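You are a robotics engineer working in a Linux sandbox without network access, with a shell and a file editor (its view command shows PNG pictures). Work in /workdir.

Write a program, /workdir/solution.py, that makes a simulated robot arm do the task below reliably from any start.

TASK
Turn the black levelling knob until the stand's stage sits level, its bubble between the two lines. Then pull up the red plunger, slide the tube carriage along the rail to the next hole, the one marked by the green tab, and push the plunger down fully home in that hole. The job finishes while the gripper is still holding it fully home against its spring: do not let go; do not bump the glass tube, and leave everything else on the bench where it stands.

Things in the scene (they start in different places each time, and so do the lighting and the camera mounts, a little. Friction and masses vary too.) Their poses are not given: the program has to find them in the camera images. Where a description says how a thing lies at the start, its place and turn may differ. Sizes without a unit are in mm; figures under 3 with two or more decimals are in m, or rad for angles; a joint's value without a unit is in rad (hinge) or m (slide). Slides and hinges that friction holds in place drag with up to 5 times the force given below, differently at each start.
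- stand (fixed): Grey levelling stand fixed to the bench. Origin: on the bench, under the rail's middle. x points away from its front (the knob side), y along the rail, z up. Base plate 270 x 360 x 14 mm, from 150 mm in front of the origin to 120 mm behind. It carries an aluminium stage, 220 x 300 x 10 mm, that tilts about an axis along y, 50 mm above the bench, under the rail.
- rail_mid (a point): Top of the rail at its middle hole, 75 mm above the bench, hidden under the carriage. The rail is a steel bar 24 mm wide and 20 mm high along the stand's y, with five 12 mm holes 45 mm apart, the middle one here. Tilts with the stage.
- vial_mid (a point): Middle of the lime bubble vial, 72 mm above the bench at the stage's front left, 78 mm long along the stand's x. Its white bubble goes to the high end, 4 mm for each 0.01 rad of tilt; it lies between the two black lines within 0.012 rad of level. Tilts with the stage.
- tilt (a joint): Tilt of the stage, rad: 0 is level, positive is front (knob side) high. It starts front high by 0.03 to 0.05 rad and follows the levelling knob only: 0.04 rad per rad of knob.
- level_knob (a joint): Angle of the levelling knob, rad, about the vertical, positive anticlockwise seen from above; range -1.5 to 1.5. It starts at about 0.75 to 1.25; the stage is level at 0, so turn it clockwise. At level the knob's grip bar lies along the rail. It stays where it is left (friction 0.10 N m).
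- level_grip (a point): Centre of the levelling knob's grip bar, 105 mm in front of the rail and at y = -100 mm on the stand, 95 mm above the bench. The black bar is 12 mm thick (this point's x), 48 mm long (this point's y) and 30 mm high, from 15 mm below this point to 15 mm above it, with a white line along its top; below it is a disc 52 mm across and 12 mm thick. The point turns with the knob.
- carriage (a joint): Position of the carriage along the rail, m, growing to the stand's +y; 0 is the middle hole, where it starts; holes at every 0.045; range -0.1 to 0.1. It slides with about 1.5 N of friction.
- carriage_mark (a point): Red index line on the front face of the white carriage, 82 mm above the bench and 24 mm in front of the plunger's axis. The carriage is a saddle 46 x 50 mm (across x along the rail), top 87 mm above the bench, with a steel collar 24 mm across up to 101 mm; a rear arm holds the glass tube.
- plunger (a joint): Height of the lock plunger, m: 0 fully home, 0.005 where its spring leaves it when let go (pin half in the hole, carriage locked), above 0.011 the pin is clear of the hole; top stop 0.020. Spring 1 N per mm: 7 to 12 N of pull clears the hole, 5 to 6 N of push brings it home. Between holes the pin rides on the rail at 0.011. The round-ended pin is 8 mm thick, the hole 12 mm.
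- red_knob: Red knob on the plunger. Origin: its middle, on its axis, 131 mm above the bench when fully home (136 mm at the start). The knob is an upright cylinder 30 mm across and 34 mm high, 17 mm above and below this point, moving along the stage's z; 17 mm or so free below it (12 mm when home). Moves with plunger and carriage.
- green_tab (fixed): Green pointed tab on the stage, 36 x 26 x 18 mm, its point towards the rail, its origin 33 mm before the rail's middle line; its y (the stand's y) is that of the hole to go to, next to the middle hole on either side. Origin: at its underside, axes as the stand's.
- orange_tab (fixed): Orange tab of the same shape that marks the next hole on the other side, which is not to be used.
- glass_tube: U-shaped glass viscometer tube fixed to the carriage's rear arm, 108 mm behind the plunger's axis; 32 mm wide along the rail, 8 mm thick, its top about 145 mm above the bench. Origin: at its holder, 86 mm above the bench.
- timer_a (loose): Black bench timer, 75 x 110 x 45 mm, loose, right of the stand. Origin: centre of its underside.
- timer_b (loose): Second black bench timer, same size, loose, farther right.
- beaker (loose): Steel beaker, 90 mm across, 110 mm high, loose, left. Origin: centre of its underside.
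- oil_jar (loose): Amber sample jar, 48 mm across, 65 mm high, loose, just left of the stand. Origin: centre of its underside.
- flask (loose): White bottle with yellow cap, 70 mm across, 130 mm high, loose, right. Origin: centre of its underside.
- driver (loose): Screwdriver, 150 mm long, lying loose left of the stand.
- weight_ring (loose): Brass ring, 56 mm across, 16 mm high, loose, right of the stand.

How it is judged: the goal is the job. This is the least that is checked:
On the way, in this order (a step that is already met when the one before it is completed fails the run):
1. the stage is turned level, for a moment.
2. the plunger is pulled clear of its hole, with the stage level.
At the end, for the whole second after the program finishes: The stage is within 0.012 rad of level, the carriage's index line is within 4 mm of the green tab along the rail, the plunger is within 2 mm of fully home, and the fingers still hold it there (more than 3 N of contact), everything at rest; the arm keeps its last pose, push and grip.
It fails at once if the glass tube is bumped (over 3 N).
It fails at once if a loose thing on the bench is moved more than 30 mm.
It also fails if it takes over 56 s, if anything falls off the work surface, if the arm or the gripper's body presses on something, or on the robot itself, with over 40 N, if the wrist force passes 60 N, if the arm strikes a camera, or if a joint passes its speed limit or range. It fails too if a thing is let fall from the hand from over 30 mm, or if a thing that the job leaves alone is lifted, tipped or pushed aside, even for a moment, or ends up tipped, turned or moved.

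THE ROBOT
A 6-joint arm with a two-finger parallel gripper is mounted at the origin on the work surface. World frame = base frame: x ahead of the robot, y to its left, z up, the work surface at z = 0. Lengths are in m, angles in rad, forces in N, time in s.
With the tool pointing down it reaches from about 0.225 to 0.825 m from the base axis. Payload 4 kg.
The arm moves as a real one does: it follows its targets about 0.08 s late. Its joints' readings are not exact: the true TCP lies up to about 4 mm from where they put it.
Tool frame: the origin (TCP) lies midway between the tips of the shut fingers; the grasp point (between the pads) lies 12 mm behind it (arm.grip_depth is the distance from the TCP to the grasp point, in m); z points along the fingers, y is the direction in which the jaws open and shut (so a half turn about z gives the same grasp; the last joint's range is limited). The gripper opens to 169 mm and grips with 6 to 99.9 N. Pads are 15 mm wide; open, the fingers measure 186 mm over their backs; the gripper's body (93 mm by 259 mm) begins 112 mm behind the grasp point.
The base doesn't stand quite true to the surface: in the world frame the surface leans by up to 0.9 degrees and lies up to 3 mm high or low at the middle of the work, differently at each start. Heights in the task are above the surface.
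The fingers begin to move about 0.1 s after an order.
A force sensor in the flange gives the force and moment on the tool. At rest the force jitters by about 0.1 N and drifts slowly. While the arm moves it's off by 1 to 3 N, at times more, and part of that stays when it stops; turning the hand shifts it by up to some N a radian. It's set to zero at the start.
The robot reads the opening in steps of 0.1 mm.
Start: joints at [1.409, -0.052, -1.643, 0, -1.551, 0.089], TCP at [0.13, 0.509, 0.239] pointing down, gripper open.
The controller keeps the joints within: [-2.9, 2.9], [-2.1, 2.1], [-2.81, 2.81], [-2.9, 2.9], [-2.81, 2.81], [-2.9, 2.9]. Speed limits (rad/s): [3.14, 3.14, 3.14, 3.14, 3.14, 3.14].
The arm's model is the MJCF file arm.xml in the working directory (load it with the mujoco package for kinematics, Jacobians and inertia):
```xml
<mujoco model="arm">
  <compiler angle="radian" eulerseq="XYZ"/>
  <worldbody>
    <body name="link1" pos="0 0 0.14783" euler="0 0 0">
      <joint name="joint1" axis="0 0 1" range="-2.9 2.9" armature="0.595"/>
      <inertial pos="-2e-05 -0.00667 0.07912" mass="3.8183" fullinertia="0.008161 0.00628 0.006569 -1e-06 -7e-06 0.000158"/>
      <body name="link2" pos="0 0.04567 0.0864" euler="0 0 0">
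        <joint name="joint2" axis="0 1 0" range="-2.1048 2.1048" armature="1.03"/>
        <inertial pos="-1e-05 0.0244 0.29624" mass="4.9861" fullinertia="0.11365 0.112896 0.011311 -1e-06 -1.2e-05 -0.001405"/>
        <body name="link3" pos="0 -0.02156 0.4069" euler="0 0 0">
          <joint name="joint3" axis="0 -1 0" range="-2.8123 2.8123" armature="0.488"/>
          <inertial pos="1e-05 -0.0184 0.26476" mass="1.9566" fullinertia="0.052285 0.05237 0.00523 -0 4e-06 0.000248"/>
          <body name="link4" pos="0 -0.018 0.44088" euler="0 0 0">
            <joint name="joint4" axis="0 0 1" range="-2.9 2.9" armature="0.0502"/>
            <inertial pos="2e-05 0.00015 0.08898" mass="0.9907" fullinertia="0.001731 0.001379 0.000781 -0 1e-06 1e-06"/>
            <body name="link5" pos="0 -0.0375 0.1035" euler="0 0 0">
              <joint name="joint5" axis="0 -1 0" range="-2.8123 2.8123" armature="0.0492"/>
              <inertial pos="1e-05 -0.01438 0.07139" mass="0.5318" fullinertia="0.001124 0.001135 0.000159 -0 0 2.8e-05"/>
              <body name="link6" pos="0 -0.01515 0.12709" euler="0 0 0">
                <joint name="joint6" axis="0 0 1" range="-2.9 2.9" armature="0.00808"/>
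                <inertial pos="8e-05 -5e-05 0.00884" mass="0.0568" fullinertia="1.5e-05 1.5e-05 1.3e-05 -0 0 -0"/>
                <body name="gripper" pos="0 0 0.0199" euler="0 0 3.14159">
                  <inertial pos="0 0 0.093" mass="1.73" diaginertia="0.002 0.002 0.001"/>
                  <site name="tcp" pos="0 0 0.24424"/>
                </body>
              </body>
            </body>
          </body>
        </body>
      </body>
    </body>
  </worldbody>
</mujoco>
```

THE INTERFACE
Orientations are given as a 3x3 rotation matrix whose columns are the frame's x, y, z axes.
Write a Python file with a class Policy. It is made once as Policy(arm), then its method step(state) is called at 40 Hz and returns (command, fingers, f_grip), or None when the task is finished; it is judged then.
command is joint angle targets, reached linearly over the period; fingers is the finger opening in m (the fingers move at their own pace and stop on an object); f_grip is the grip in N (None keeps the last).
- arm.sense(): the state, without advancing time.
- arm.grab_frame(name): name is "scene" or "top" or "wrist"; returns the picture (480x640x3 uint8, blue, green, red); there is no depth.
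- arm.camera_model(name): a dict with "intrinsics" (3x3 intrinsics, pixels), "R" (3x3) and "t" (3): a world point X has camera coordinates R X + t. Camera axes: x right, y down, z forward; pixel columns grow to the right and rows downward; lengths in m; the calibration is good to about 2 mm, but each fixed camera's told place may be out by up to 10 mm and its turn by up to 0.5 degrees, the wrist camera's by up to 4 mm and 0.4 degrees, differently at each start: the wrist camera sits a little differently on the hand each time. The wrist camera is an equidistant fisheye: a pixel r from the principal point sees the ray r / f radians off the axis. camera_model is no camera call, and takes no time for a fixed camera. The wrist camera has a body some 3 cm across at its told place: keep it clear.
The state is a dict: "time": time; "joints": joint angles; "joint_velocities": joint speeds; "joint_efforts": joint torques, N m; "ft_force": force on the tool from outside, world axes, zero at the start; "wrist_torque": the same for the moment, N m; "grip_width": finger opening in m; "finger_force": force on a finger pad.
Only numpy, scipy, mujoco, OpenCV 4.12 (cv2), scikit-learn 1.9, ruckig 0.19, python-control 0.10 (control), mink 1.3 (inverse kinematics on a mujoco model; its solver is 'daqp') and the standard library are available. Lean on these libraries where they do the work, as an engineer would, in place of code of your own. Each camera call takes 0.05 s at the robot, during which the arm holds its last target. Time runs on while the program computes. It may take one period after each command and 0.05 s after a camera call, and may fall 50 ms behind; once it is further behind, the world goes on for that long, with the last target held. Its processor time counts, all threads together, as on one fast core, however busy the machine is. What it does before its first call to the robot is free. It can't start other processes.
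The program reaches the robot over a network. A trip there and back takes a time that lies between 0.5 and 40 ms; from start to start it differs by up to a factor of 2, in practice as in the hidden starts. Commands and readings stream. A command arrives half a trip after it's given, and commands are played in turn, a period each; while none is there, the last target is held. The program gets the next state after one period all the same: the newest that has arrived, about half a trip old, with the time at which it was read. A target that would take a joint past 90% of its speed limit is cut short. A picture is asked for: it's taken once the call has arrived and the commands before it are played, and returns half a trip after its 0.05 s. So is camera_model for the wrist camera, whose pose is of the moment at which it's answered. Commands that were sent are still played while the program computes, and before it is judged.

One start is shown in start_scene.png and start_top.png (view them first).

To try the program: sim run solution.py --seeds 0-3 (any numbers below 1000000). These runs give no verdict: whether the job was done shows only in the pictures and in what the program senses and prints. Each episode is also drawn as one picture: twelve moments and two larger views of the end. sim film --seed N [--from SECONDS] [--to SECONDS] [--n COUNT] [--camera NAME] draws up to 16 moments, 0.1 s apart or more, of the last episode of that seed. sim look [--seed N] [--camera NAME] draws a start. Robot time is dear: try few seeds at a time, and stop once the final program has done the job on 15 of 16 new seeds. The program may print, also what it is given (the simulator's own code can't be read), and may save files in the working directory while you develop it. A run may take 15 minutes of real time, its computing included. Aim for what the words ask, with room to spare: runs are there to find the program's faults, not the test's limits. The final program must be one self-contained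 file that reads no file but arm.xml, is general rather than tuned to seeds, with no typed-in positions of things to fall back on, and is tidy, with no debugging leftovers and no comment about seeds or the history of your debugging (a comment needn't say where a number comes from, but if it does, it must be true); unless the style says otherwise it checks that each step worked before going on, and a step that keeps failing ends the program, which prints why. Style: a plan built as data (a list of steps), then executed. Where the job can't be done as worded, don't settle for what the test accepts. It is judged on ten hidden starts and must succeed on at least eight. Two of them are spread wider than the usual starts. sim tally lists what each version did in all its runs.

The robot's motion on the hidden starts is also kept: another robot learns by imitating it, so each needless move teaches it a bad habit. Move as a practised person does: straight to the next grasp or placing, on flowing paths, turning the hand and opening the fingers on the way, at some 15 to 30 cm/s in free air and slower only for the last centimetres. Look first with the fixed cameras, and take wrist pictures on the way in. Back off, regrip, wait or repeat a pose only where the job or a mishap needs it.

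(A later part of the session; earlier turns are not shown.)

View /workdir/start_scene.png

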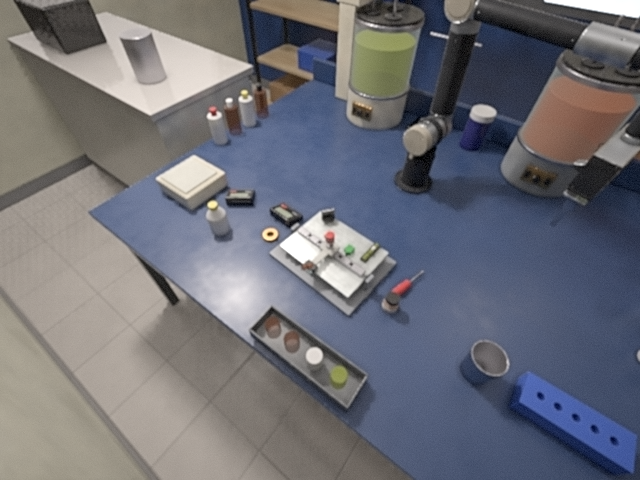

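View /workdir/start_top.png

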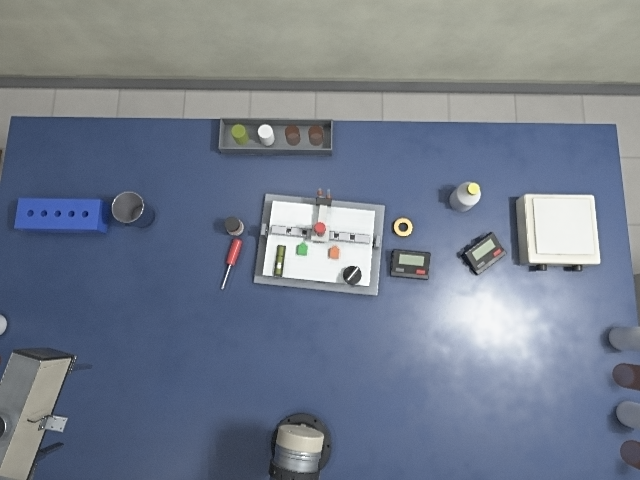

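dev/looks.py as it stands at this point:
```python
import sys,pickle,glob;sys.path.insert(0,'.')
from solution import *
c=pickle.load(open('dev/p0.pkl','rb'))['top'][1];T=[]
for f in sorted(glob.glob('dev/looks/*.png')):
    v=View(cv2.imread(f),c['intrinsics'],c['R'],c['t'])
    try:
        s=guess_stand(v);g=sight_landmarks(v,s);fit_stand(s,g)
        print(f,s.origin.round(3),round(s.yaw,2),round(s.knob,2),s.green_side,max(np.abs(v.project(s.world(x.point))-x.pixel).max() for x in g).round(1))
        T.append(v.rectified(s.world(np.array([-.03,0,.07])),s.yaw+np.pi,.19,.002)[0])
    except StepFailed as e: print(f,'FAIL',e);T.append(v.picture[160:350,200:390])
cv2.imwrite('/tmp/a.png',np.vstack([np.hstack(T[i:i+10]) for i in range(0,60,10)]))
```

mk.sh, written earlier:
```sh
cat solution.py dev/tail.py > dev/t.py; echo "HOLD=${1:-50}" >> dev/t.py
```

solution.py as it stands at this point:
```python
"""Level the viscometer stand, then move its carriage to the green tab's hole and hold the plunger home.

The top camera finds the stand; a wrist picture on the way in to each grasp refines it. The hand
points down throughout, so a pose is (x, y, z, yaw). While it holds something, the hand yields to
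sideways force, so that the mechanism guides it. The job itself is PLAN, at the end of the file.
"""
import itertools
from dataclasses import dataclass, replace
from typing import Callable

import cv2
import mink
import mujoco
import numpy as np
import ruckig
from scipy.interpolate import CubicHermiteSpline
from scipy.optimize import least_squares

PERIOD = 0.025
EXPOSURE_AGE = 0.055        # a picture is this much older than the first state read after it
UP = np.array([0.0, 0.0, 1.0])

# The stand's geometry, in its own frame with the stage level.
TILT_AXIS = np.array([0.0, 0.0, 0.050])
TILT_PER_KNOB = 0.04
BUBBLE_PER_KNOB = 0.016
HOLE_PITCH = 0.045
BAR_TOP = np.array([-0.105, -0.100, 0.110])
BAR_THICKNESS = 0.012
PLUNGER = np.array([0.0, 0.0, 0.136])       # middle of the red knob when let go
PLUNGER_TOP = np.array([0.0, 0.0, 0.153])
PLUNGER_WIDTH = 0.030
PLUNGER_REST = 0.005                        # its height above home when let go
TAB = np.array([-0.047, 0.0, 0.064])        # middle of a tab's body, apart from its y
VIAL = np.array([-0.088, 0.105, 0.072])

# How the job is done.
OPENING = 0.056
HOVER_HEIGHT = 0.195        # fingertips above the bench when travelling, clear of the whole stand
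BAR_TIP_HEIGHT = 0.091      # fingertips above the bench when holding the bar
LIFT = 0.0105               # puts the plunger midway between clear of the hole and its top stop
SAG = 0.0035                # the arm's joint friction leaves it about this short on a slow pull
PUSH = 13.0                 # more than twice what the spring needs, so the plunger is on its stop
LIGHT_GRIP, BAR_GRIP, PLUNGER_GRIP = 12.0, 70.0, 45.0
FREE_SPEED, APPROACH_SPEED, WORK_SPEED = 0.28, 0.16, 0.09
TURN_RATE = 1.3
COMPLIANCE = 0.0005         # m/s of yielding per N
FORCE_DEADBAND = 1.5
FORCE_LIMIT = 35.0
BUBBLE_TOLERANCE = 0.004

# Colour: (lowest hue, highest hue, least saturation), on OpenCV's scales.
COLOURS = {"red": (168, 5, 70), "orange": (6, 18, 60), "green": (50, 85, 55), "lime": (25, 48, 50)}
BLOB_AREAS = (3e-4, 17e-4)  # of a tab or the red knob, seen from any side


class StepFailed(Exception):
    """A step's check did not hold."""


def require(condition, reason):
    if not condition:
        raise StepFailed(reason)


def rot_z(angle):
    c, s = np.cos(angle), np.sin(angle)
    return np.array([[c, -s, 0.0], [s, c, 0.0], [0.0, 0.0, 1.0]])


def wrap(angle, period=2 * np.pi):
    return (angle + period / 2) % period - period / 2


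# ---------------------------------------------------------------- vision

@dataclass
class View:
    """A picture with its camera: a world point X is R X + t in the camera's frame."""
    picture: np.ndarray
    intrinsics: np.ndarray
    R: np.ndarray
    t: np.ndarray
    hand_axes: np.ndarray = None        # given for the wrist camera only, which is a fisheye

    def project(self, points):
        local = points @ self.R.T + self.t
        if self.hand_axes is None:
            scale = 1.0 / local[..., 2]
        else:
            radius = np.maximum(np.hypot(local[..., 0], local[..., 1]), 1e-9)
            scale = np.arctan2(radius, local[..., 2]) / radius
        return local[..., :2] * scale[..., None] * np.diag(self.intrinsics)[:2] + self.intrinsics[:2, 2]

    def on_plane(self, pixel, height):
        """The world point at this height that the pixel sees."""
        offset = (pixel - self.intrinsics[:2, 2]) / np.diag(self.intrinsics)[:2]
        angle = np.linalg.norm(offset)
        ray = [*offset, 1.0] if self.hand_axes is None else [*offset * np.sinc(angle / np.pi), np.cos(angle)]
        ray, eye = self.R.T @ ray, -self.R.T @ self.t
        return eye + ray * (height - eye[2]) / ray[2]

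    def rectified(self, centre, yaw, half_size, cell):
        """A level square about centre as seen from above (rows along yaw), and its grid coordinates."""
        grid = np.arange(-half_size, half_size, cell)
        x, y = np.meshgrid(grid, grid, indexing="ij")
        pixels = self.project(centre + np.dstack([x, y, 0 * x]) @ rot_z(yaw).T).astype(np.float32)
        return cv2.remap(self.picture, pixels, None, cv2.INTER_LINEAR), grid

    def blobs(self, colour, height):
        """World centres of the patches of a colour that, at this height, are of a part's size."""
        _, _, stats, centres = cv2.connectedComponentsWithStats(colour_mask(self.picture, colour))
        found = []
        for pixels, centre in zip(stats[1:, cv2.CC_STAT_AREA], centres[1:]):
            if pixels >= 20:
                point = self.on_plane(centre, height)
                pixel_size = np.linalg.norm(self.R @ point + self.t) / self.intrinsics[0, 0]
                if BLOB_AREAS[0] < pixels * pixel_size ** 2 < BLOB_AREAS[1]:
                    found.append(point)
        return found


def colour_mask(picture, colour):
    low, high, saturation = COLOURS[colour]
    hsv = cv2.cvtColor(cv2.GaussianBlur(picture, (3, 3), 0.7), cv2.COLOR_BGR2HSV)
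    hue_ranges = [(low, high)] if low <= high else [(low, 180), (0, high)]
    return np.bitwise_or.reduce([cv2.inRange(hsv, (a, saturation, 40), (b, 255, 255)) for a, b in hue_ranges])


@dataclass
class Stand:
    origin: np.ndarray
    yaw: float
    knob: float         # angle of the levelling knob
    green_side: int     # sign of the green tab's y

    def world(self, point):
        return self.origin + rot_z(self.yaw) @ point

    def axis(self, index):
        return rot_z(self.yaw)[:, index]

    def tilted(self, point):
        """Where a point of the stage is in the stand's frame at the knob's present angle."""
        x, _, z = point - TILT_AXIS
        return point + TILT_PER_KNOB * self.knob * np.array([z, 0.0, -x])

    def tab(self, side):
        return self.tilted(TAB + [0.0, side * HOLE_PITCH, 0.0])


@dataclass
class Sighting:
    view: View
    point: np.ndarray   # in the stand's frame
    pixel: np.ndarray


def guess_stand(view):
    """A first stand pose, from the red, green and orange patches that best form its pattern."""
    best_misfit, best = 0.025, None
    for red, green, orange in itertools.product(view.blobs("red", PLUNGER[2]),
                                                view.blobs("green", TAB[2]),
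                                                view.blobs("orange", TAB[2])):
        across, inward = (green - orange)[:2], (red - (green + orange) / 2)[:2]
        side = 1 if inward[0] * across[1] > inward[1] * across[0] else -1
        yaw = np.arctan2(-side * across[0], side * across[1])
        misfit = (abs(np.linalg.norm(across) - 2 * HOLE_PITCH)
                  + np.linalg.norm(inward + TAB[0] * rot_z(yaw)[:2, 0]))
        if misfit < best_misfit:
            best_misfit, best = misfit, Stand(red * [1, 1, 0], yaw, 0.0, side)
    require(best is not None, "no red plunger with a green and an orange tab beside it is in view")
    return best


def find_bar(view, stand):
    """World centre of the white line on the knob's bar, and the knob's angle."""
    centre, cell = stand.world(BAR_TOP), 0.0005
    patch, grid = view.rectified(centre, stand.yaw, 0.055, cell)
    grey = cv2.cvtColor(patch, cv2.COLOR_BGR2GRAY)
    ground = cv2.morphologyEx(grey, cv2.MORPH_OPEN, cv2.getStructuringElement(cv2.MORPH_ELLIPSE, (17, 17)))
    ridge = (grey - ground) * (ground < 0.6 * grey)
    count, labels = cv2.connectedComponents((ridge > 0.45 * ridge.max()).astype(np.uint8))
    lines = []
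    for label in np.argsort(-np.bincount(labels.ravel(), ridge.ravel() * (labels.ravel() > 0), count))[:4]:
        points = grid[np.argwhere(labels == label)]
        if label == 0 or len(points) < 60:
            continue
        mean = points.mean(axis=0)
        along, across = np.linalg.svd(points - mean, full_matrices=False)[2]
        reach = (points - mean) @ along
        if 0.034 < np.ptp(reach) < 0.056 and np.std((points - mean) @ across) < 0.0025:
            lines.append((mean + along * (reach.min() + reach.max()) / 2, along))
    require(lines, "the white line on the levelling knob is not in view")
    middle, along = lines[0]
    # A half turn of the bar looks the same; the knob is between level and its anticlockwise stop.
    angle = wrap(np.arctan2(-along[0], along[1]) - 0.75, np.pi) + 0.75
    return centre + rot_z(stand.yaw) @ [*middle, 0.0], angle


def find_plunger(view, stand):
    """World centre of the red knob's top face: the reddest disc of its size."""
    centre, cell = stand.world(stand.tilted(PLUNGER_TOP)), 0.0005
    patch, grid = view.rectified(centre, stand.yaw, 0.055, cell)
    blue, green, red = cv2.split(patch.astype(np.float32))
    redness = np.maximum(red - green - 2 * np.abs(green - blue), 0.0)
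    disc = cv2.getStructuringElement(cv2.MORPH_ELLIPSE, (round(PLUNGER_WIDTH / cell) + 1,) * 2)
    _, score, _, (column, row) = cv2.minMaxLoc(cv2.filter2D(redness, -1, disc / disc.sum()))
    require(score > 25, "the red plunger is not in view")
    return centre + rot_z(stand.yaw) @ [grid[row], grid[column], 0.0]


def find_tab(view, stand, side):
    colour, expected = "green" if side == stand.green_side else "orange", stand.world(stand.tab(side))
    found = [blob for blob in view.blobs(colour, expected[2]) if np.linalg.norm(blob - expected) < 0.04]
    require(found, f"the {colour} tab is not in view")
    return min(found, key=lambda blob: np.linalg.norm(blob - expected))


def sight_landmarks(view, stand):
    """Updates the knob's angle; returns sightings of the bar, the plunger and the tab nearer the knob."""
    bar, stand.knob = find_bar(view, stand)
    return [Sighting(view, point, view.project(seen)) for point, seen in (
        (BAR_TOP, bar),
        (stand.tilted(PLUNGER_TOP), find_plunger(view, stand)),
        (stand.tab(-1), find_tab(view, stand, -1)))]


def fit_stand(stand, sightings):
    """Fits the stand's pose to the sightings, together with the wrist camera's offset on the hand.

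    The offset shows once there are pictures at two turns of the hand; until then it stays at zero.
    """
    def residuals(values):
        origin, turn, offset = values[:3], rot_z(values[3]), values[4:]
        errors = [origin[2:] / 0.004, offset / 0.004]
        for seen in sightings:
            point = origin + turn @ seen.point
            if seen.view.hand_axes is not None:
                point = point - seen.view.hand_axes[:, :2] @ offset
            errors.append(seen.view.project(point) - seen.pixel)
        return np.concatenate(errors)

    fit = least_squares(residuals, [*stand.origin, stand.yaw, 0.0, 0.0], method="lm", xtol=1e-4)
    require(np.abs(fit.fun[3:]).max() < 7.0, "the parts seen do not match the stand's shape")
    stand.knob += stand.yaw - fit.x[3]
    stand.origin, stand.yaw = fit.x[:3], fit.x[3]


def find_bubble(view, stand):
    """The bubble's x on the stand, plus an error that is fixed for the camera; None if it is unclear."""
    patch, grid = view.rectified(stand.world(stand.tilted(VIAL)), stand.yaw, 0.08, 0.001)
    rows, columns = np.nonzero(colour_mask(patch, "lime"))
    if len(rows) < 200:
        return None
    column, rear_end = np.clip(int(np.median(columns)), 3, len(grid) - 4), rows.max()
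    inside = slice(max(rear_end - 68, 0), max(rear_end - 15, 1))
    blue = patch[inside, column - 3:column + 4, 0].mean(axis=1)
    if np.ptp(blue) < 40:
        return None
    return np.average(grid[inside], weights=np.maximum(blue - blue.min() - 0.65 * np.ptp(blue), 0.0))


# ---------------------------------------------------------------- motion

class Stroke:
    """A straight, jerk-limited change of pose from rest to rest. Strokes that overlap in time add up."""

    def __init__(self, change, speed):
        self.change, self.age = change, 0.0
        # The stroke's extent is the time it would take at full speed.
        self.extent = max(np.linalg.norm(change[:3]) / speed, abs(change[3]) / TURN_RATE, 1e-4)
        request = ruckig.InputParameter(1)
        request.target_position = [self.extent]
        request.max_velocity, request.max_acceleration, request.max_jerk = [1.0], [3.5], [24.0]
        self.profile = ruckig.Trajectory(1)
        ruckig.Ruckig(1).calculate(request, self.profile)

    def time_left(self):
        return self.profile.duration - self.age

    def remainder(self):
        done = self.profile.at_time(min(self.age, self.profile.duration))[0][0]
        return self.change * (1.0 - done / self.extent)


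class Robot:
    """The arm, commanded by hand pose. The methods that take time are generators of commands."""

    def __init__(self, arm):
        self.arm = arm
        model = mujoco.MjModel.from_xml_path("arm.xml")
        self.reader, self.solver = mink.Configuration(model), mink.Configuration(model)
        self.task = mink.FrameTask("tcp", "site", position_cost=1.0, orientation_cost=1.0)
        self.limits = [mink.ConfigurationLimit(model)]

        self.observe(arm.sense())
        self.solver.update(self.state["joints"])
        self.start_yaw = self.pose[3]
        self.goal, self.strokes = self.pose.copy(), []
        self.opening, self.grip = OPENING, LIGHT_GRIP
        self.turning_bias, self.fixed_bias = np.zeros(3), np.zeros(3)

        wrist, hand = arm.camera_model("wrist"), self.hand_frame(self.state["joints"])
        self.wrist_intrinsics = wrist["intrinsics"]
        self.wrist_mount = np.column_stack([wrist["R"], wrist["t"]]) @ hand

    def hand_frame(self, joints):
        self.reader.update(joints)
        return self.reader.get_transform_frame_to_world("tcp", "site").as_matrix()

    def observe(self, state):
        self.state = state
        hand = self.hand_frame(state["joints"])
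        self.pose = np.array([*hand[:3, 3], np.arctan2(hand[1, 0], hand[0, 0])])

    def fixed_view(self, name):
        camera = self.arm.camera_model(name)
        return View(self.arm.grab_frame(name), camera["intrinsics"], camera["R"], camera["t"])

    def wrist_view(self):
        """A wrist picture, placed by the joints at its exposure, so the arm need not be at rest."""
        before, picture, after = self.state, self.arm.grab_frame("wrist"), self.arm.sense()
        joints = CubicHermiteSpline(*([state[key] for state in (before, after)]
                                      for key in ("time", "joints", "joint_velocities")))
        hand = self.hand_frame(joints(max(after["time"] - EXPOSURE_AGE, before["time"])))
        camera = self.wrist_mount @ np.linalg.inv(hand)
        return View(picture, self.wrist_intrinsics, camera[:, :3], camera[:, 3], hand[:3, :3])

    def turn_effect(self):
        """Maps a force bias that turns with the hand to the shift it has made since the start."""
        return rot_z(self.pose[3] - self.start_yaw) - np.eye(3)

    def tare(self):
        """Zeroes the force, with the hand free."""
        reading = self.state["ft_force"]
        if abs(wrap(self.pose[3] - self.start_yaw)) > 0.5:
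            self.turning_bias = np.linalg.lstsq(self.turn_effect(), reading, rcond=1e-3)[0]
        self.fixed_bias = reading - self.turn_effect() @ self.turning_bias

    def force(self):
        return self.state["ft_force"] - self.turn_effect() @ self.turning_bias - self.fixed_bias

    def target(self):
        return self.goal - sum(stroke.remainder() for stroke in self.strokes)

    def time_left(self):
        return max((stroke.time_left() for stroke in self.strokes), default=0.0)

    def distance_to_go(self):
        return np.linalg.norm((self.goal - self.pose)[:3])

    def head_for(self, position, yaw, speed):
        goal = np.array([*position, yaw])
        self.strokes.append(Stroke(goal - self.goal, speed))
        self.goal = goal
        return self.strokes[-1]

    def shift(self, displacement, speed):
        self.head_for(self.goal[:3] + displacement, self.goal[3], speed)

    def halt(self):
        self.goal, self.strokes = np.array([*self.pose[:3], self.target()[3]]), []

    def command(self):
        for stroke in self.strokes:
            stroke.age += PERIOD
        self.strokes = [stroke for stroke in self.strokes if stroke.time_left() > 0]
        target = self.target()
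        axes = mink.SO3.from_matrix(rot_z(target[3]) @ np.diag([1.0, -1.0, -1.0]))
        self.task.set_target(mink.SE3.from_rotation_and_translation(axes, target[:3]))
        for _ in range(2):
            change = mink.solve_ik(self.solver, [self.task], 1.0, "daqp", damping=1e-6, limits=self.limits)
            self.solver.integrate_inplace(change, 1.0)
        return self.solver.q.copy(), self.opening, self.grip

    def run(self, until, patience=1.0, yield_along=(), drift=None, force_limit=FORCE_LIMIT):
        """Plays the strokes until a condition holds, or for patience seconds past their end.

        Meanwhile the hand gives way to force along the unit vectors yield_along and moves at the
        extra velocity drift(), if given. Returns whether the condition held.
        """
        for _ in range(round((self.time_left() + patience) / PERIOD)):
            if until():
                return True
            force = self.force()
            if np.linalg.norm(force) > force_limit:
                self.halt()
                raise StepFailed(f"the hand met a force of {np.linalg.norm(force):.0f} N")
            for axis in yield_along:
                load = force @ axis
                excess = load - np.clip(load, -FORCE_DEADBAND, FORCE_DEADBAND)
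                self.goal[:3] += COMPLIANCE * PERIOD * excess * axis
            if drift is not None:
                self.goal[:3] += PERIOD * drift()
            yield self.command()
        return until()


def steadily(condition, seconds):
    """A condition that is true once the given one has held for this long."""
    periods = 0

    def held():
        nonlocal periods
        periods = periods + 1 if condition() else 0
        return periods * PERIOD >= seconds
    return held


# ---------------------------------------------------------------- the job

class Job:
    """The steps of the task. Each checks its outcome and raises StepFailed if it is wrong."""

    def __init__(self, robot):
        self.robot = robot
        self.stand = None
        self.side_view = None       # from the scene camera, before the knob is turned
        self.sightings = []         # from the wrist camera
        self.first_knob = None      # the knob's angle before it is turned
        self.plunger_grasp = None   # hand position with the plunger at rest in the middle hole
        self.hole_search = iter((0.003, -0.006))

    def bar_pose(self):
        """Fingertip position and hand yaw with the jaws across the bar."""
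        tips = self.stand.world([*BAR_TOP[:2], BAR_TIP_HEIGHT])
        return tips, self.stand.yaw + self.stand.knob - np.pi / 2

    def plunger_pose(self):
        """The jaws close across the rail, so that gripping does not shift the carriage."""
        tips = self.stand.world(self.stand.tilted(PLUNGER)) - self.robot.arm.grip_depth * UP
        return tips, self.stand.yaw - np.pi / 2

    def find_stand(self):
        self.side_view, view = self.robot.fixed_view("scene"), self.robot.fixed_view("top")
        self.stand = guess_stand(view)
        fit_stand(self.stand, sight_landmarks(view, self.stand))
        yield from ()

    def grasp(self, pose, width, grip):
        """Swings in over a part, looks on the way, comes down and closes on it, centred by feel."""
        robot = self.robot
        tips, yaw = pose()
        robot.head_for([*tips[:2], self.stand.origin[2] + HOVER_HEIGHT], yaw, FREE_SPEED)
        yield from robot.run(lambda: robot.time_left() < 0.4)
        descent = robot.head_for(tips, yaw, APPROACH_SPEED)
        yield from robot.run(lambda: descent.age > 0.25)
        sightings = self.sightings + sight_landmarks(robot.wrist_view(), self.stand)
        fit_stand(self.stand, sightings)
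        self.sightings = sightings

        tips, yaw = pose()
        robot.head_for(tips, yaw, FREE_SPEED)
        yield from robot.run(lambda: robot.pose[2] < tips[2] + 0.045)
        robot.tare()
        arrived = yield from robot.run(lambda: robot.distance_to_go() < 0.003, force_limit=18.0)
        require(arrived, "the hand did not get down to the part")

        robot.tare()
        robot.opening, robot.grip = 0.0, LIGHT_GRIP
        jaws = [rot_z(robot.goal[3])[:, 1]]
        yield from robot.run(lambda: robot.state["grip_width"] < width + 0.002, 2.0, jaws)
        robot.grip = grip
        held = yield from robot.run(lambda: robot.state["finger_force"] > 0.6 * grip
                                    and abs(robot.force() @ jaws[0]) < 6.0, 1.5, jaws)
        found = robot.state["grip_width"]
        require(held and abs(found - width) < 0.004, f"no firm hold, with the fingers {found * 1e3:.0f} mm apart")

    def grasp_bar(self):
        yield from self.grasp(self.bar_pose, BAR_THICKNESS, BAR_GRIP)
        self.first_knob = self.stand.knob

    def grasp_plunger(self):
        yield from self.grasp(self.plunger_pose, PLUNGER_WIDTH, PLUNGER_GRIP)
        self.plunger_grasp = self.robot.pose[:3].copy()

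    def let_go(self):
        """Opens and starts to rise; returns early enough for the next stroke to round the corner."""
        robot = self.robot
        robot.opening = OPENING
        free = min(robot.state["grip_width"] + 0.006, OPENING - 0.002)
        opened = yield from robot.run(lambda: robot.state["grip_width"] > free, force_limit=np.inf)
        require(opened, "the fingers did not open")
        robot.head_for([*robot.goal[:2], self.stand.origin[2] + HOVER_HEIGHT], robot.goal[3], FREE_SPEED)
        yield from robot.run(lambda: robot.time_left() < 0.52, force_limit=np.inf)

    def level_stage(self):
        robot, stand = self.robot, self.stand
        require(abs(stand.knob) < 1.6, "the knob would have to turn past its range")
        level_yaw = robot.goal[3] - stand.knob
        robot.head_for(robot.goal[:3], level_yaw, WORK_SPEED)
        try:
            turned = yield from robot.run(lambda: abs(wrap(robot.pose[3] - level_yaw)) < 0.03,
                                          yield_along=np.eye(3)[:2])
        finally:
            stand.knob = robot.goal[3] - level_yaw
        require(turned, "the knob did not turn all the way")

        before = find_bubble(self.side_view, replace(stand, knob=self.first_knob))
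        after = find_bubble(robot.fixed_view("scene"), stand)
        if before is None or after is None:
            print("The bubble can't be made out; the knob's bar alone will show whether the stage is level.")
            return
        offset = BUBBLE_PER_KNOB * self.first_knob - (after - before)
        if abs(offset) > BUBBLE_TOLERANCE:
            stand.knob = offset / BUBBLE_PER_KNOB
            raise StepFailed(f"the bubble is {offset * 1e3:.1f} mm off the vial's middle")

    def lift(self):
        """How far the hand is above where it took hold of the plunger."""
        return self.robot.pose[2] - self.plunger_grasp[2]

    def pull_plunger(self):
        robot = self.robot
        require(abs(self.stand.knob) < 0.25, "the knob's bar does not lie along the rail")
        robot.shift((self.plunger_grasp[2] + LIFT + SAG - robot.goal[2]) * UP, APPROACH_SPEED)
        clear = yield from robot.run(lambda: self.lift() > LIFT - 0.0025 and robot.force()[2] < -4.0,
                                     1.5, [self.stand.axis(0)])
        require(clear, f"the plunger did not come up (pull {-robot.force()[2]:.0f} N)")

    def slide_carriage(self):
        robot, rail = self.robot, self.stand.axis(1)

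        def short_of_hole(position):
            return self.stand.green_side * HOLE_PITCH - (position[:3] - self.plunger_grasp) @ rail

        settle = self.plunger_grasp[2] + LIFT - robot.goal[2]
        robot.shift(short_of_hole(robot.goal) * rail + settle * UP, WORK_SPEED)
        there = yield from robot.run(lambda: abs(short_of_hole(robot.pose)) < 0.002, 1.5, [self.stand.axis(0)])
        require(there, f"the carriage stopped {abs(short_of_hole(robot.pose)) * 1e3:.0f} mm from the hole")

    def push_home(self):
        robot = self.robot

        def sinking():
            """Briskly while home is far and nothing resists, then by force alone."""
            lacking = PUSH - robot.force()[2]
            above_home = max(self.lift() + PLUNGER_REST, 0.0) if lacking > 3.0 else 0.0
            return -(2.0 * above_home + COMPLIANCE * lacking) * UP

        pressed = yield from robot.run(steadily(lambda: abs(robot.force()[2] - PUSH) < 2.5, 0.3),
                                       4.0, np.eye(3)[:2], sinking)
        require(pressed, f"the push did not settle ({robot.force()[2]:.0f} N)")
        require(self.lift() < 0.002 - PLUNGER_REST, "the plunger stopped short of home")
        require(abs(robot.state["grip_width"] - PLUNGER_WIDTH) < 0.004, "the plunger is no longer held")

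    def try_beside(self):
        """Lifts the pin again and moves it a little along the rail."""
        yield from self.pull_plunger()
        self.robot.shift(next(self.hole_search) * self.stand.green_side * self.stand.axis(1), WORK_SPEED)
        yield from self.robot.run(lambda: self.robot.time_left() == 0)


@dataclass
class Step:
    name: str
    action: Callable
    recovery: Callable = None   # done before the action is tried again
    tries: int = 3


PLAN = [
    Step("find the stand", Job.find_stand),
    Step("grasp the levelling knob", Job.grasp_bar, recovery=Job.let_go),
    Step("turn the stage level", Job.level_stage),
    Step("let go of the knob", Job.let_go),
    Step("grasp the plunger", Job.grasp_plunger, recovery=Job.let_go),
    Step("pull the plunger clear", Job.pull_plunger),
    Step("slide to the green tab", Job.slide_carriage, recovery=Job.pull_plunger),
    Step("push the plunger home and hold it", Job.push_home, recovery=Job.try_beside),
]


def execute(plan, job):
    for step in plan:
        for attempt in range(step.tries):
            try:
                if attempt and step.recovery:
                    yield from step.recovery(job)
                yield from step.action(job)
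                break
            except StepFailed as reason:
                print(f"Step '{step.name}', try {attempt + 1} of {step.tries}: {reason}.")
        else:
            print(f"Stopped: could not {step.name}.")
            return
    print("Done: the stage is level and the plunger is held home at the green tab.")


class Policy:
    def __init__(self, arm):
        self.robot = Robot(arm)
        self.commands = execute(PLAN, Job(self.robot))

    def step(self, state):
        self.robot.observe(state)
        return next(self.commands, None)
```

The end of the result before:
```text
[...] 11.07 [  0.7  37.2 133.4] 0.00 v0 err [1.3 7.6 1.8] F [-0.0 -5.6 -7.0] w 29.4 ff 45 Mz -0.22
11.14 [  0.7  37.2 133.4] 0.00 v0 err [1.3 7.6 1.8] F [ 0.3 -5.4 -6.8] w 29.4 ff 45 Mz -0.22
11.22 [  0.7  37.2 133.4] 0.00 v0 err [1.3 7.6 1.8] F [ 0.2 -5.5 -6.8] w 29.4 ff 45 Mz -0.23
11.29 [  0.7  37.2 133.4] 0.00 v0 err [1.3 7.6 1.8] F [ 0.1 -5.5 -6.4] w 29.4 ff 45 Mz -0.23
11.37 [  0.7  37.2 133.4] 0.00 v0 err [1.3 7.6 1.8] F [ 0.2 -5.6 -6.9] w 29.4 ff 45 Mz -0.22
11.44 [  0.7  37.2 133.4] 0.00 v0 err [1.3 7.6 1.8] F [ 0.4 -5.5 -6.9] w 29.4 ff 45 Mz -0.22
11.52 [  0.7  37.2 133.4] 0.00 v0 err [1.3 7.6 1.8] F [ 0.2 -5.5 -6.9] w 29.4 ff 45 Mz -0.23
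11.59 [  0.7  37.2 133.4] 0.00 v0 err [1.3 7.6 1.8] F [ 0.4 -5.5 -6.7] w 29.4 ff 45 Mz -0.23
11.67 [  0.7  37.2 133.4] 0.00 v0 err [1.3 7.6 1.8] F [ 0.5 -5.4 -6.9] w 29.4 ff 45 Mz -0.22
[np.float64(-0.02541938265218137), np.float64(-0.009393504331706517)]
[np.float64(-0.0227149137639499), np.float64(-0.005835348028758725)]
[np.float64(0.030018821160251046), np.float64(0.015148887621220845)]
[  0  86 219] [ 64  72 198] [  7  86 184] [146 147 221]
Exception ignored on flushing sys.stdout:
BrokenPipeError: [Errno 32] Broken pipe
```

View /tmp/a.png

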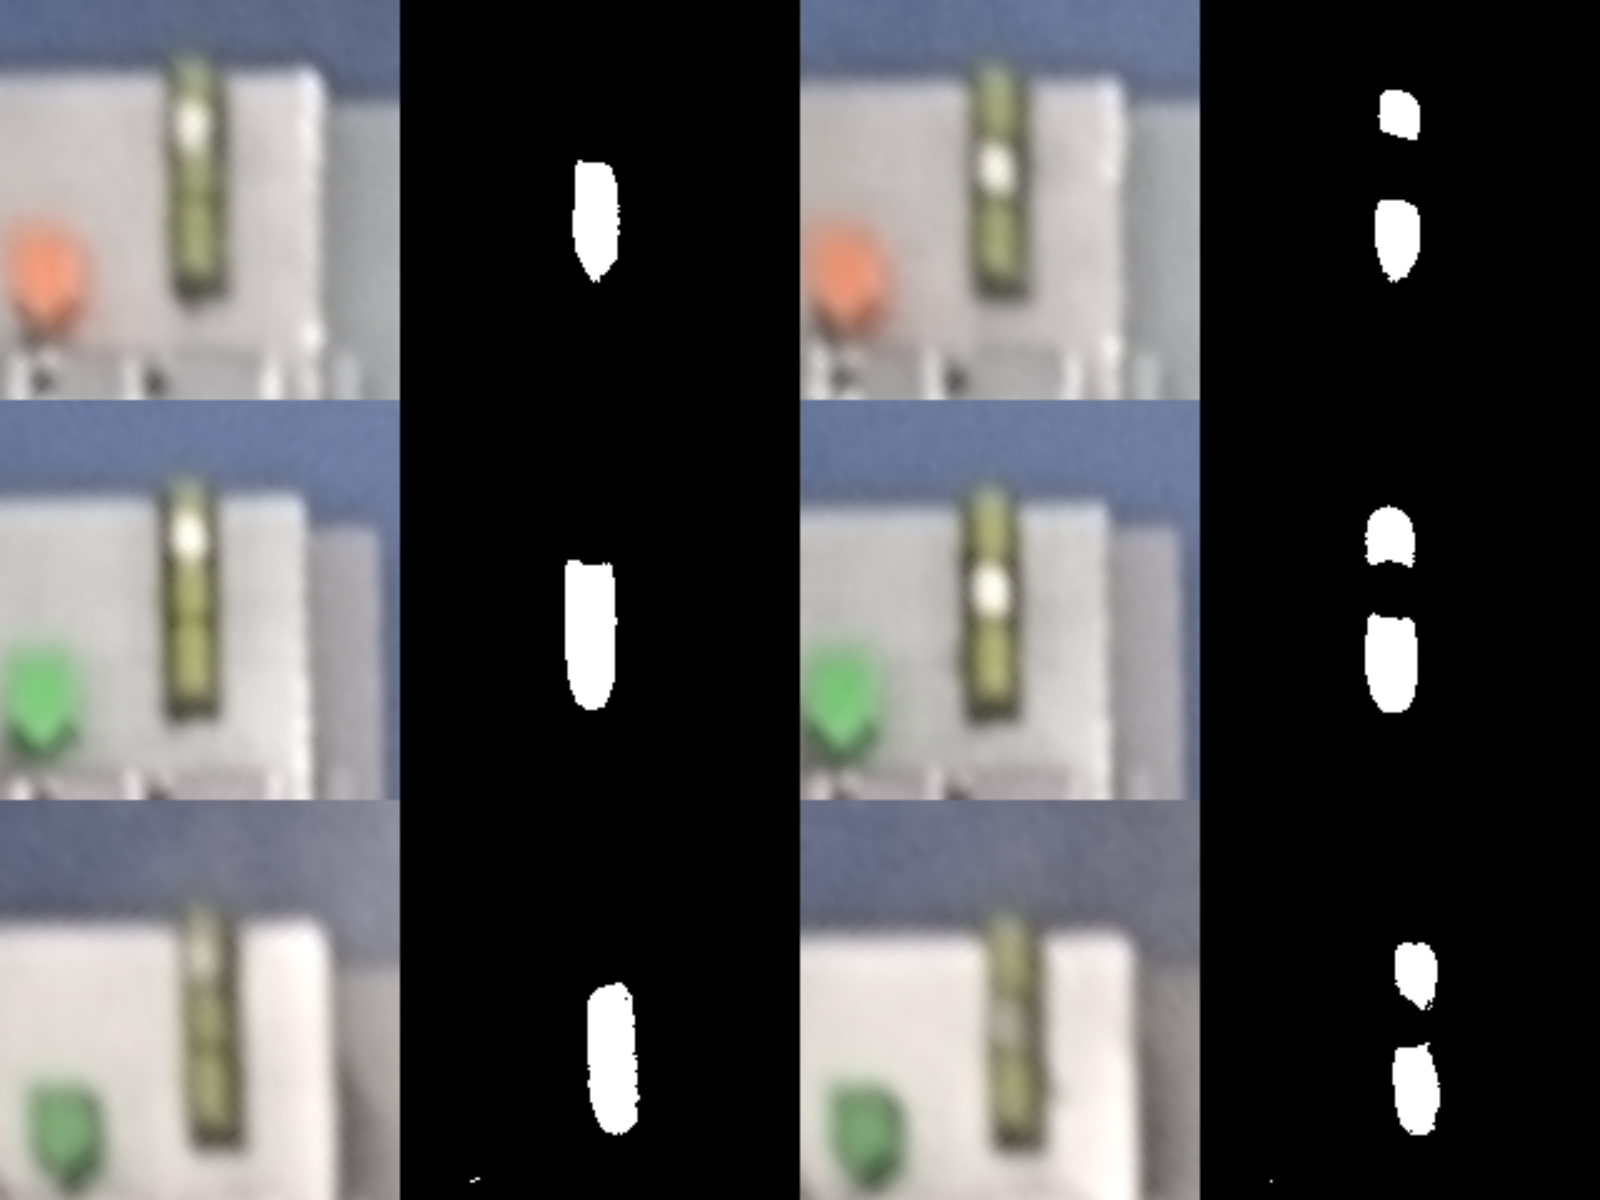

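```bash
cd /workdir; python - <<'E'
s=open('solution.py').read()
def rep(a,b):
    global s
    assert s.count(a)==1,a
    s=s.replace(a,b)
rep('"red": (168, 5, 70), "orange": (6, 18, 60), "green": (50, 85, 55)','"red": (168, 5, 50), "orange": (4, 20, 45), "green": (48, 85, 40)')
rep("(3e-4, 17e-4)","(2e-4, 20e-4)")
rep('''    rows, columns = np.nonzero(colour_mask(patch, "lime"))
''','''    rows, columns = np.nonzero(cv2.morphologyEx(colour_mask(patch, "lime"), cv2.MORPH_OPEN, np.ones((9, 9))))
''')
rep("SAG = 0.0035                # the arm's joint friction leaves it about this short on a slow pull\n","")
rep("FORCE_DEADBAND = 1.5\n","FORCE_DEADBAND = 1.5\nTRIM_RATE = 3.5             # per second, at which the arm's sag under load is taken up\nTRIM_DEADBAND = 0.0003\n")
rep("UP = np.array","LAG_PERIODS = 6             # from giving a target to reading that the arm is there\nUP = np.array")
rep("import itertools\n","import itertools\nfrom collections import deque\n")
rep("BUBBLE_TOLERANCE = 0.004","BUBBLE_TOLERANCE = 0.0065   # the vial's lines, plus the scene camera's blur")
rep('''        self.opening, self.grip = OPENING''','''        self.past_targets, self.trim = deque([self.goal], LAG_PERIODS), np.zeros(3)
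        self.opening, self.grip = OPENING''')
rep('''self.target()[3]]), []
''','''self.target()[3]]), []
        self.past_targets, self.trim = deque([self.goal.copy()], LAG_PERIODS), np.zeros(3)
''')
rep("deque([self.goal], LAG","deque([self.goal.copy()], LAG")
rep('''        target = self.target()
''','''        target = self.target()
        self.past_targets.append(target)
''')
rep("(axes, target[:3])","(axes, target[:3] + self.trim)")
a=s.index("    def run(self");b=s.index("        for _ in range(round(")
s=s[:a]+'''    def run(self, until, patience=1.0, yield_along=(), insist_along=(), drift=None, force_limit=FORCE_LIMIT):
        """Plays the strokes until a condition holds, or for patience seconds past their end.

        Along the unit vectors yield_along the hand gives way to force; along insist_along it keeps
        to its path in spite of force; drift() is an extra velocity. Returns whether the condition held.
        """
'''+s[b:]
rep('''                load = force @ axis
                excess = load - np.clip(load, -FORCE_DEADBAND, FORCE_DEADBAND)
                self.goal[:3] += COMPLIANCE * PERIOD * excess * axis
''','''                self.goal[:3] += COMPLIANCE * PERIOD * beyond(force @ axis, FORCE_DEADBAND) * axis
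            for axis in insist_along:
                sag = (self.past_targets[0] - self.pose)[:3] @ axis
                self.trim += TRIM_RATE * PERIOD * beyond(sag, TRIM_DEADBAND) * axis
''')
rep('''# ---------------------------------------------------------------- vision''','''def beyond(value, deadband):
    return value - np.clip(value, -deadband, deadband)


# ---------------------------------------------------------------- vision''')
rep("LIFT + SAG - robot","LIFT - robot")
rep("1.5, [self.stand.axis(0)])\n        require(clear","1.5, yield_along=[self.stand.axis(0)], insist_along=[UP])\n        require(clear")
rep('''        settle = self.plunger_grasp[2] + LIFT - robot.goal[2]
        robot.shift(short_of_hole(robot.goal) * rail + settle * UP, WORK_SPEED)
        there = yield from robot.run(lambda: abs(short_of_hole(robot.pose)) < 0.002, 1.5, [self.stand.axis(0)])
''','''        robot.shift(short_of_hole(robot.goal) * rail, WORK_SPEED)
        there = yield from robot.run(lambda: abs(short_of_hole(robot.pose)) < 0.0015,
                                     2.0, yield_along=[self.stand.axis(0)], insist_along=[rail, UP])
''')
rep('''0.3),
                                       4.0, np.eye(3)[:2], sinking)''','''0.3), 4.0,
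                                       yield_along=[self.stand.axis(0)], insist_along=[self.stand.axis(1)],
                                       drift=sinking)''')
rep('''        yield from self.robot.run(lambda: self.robot.time_left() == 0)''','''        yield from self.robot.run(lambda: self.robot.distance_to_go() < 0.0015,
                                  insist_along=[self.stand.axis(1), UP])''')
a=s.index("        before = find_bubble");b=s.index("        if abs(offset) >")
s=s[:a]+'''        offset = self.bubble_offset()
        if offset is None:
            print("The bubble can't be made out; the knob's bar alone will show whether the stage is level.")
'''+s[b:].replace("        if abs(offset) >","        elif abs(offset) >",1)
rep('''    def level_stage(self):
        robot, stand = self.robot, self.stand
        require(abs(stand.knob) < 1.6, "the knob would have to turn past its range")
''','''    def bubble_offset(self):
        """The bubble's distance in front of the vial's middle, from how far it has come; None if unclear."""
        before = find_bubble(self.side_view, replace(self.stand, knob=self.first_knob))
        after = find_bubble(self.robot.fixed_view("scene"), self.stand)
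        if before is None or after is None:
            return None
        first_offset = BUBBLE_PER_KNOB * self.first_knob
        offset = first_offset - (after - before)
        return offset if abs(offset) < first_offset + 0.003 else None

    def level_stage(self):
        robot, stand = self.robot, self.stand
''')
open('solution.py','w').write(s)
E
python dev/looks.py | awk '{print $NF}' | sort | uniq -c
cat > dev/bub.py <<'E'
import sys,pickle,glob;sys.path.insert(0,'.')
from solution import *
for f in sorted(glob.glob('dev/r_*.pkl')):
    L=pickle.load(open(f,'rb'));s=Stand(**L['stand']);s.knob=0
    V=[View(**v) for a,v in L['views'] if a==('scene',)][:2]
    k=find_bar([View(**v) for a,v in L['views'] if a==()][0],s)[1]
    a,b=find_bubble(V[0],replace(s,knob=k)),find_bubble(V[1],s);print(f,a,b,None if None in(a,b) else (k*.016-b+a)*1e3)
E
python dev/bub.py; sh dev/mk.sh; sim run dev/t.py --seeds 5-6
```

```text
      1 0.1
      1 0.2
      3 0.3
      5 0.4
      7 0.5
     10 0.6
      6 0.7
     11 0.8
      6 0.9
      6 1.0
      3 1.1
      1 1.2
dev/r_5193.pkl -0.012189543541599165 None None
dev/r_5471.pkl -0.029078564432629028 -0.012956142023568836 -1.456729955682589
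dev/r_5962.pkl -0.022071144146535656 -0.004507053291535986 0.9322820757903041
seed 5: ran (13.3 s)
  peaks (forces smoothed over 0.04 s; joint_speed as a share of its limit): {'wrist_N': 15.07, 'joint_speed': 0.42}
  printed:
    fit [ 5.942e-01  1.509e-01 -4.000e-04 -1.161e-01  0.000e+00 -0.000e+00] maxres 0.5
    0.01 find the stand: local [-503.4  301.3  237.6] F [-0.2 -0.2 -0.1] w 0.1691 knob 1.158
    fit [ 0.5979  0.1488 -0.0018 -0.115  -0.      0.    ] maxres 0.8
    3.71 grasp the levelling knob: local [-104.2  -98.6   91.2] F [1.5 2.6 1.8] w 0.0117 knob 1.153
    bubble off mm 1.1 knob0 1.153
    4.96 turn the stage level: local [-105.6  -99.5   91.2] F [-0.8  3.   3.9] w 0.0117 knob 0.0
    5.50 let go of the knob: local [-108.2 -101.3   98.7] F [ 0.2  0.3 -2.5] w 0.0558 knob 0.0
    fit [ 0.5963  0.1516 -0.0021 -0.1184 -0.0029 -0.0017] maxres 1.0
    7.22 grasp the plunger: local [  0.9  -0.2 124.6] F [-0.2  0.7  2.3] w 0.0294 knob 0.007
    7.89 pull the plunger clear: local [  0.8  -0.2 132.7] F [ 5.5  1.4 -7.5] w 0.0294 knob 0.007
    9.07 slide to the green tab: local [  0.6  43.4 135.5] F [ 1.6 -6.  -9. ] w 0.0294 knob 0.007
    10.62 push the plunger home and hold it: local [  0.7  45.3 120. ] F [-3.9 -5.5 14.1] w 0.0294 knob 0.007
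    Done: the stage is level and the plunger is held home at the green tab.
    dev/r_5962.pkl end F [-4.5 -5.1 14.8] lift -4.6 side 1
seed 6: ran (13.91 s)
  peaks (forces smoothed over 0.04 s; joint_speed as a share of its limit): {'wrist_N': 14.2, 'joint_speed': 0.42}
  printed:
    fit [ 5.169e-01 -8.790e-02  1.000e-04 -6.080e-02  0.000e+00 -0.000e+00] maxres 0.2
    0.02 find the stand: local [-424.3  571.9  235.7] F [-0.2 -0.1 -0.2] w 0.1691 knob 1.203
    fit [ 0.5193 -0.0875  0.0032 -0.0673  0.     -0.    ] maxres 1.0
    4.38 grasp the levelling knob: local [-104.5  -99.    91.1] F [0.6 2.9 3.6] w 0.0117 knob 1.197
    The bubble can't be made out; the knob's bar alone will show whether the stage is level.
    5.67 turn the stage level: local [-102.7  -97.6   91.1] F [2.3 4.4 5.5] w 0.0117 knob 0.0
    6.26 let go of the knob: local [-107.7  -98.4   98.3] F [-0.8 -0.4 -0.9] w 0.0558 knob 0.0
    fit [ 0.5217 -0.087   0.0036 -0.0687  0.0019 -0.0015] maxres 1.0
    8.04 grasp the plunger: local [  0.4  -0.2 124.5] F [ 0.8 -0.6  0.9] w 0.0294 knob 0.011
    8.52 pull the plunger clear: local [  0.4  -0.2 132.6] F [ 4.7 -0.5 -8.1] w 0.0294 knob 0.011
    9.62 slide to the green tab: local [  0.5  43.3 135.6] F [  2.   -6.9 -10.5] w 0.0294 knob 0.011
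    11.19 push the plunger home and hold it: local [  0.4  44.4 119.6] F [-3.8 -6.  13.2] w 0.0294 knob 0.011
    Done: the stage is level and the plunger is held home at the green tab.
    dev/r_5216.pkl end F [-3.7 -5.9 13.7] lift -5.0 side 1
seed 5 drawn, picture: /workdir/pics/film_8_5.png
seed 6 drawn, picture: /workdir/pics/film_8_6.png
2 run
```

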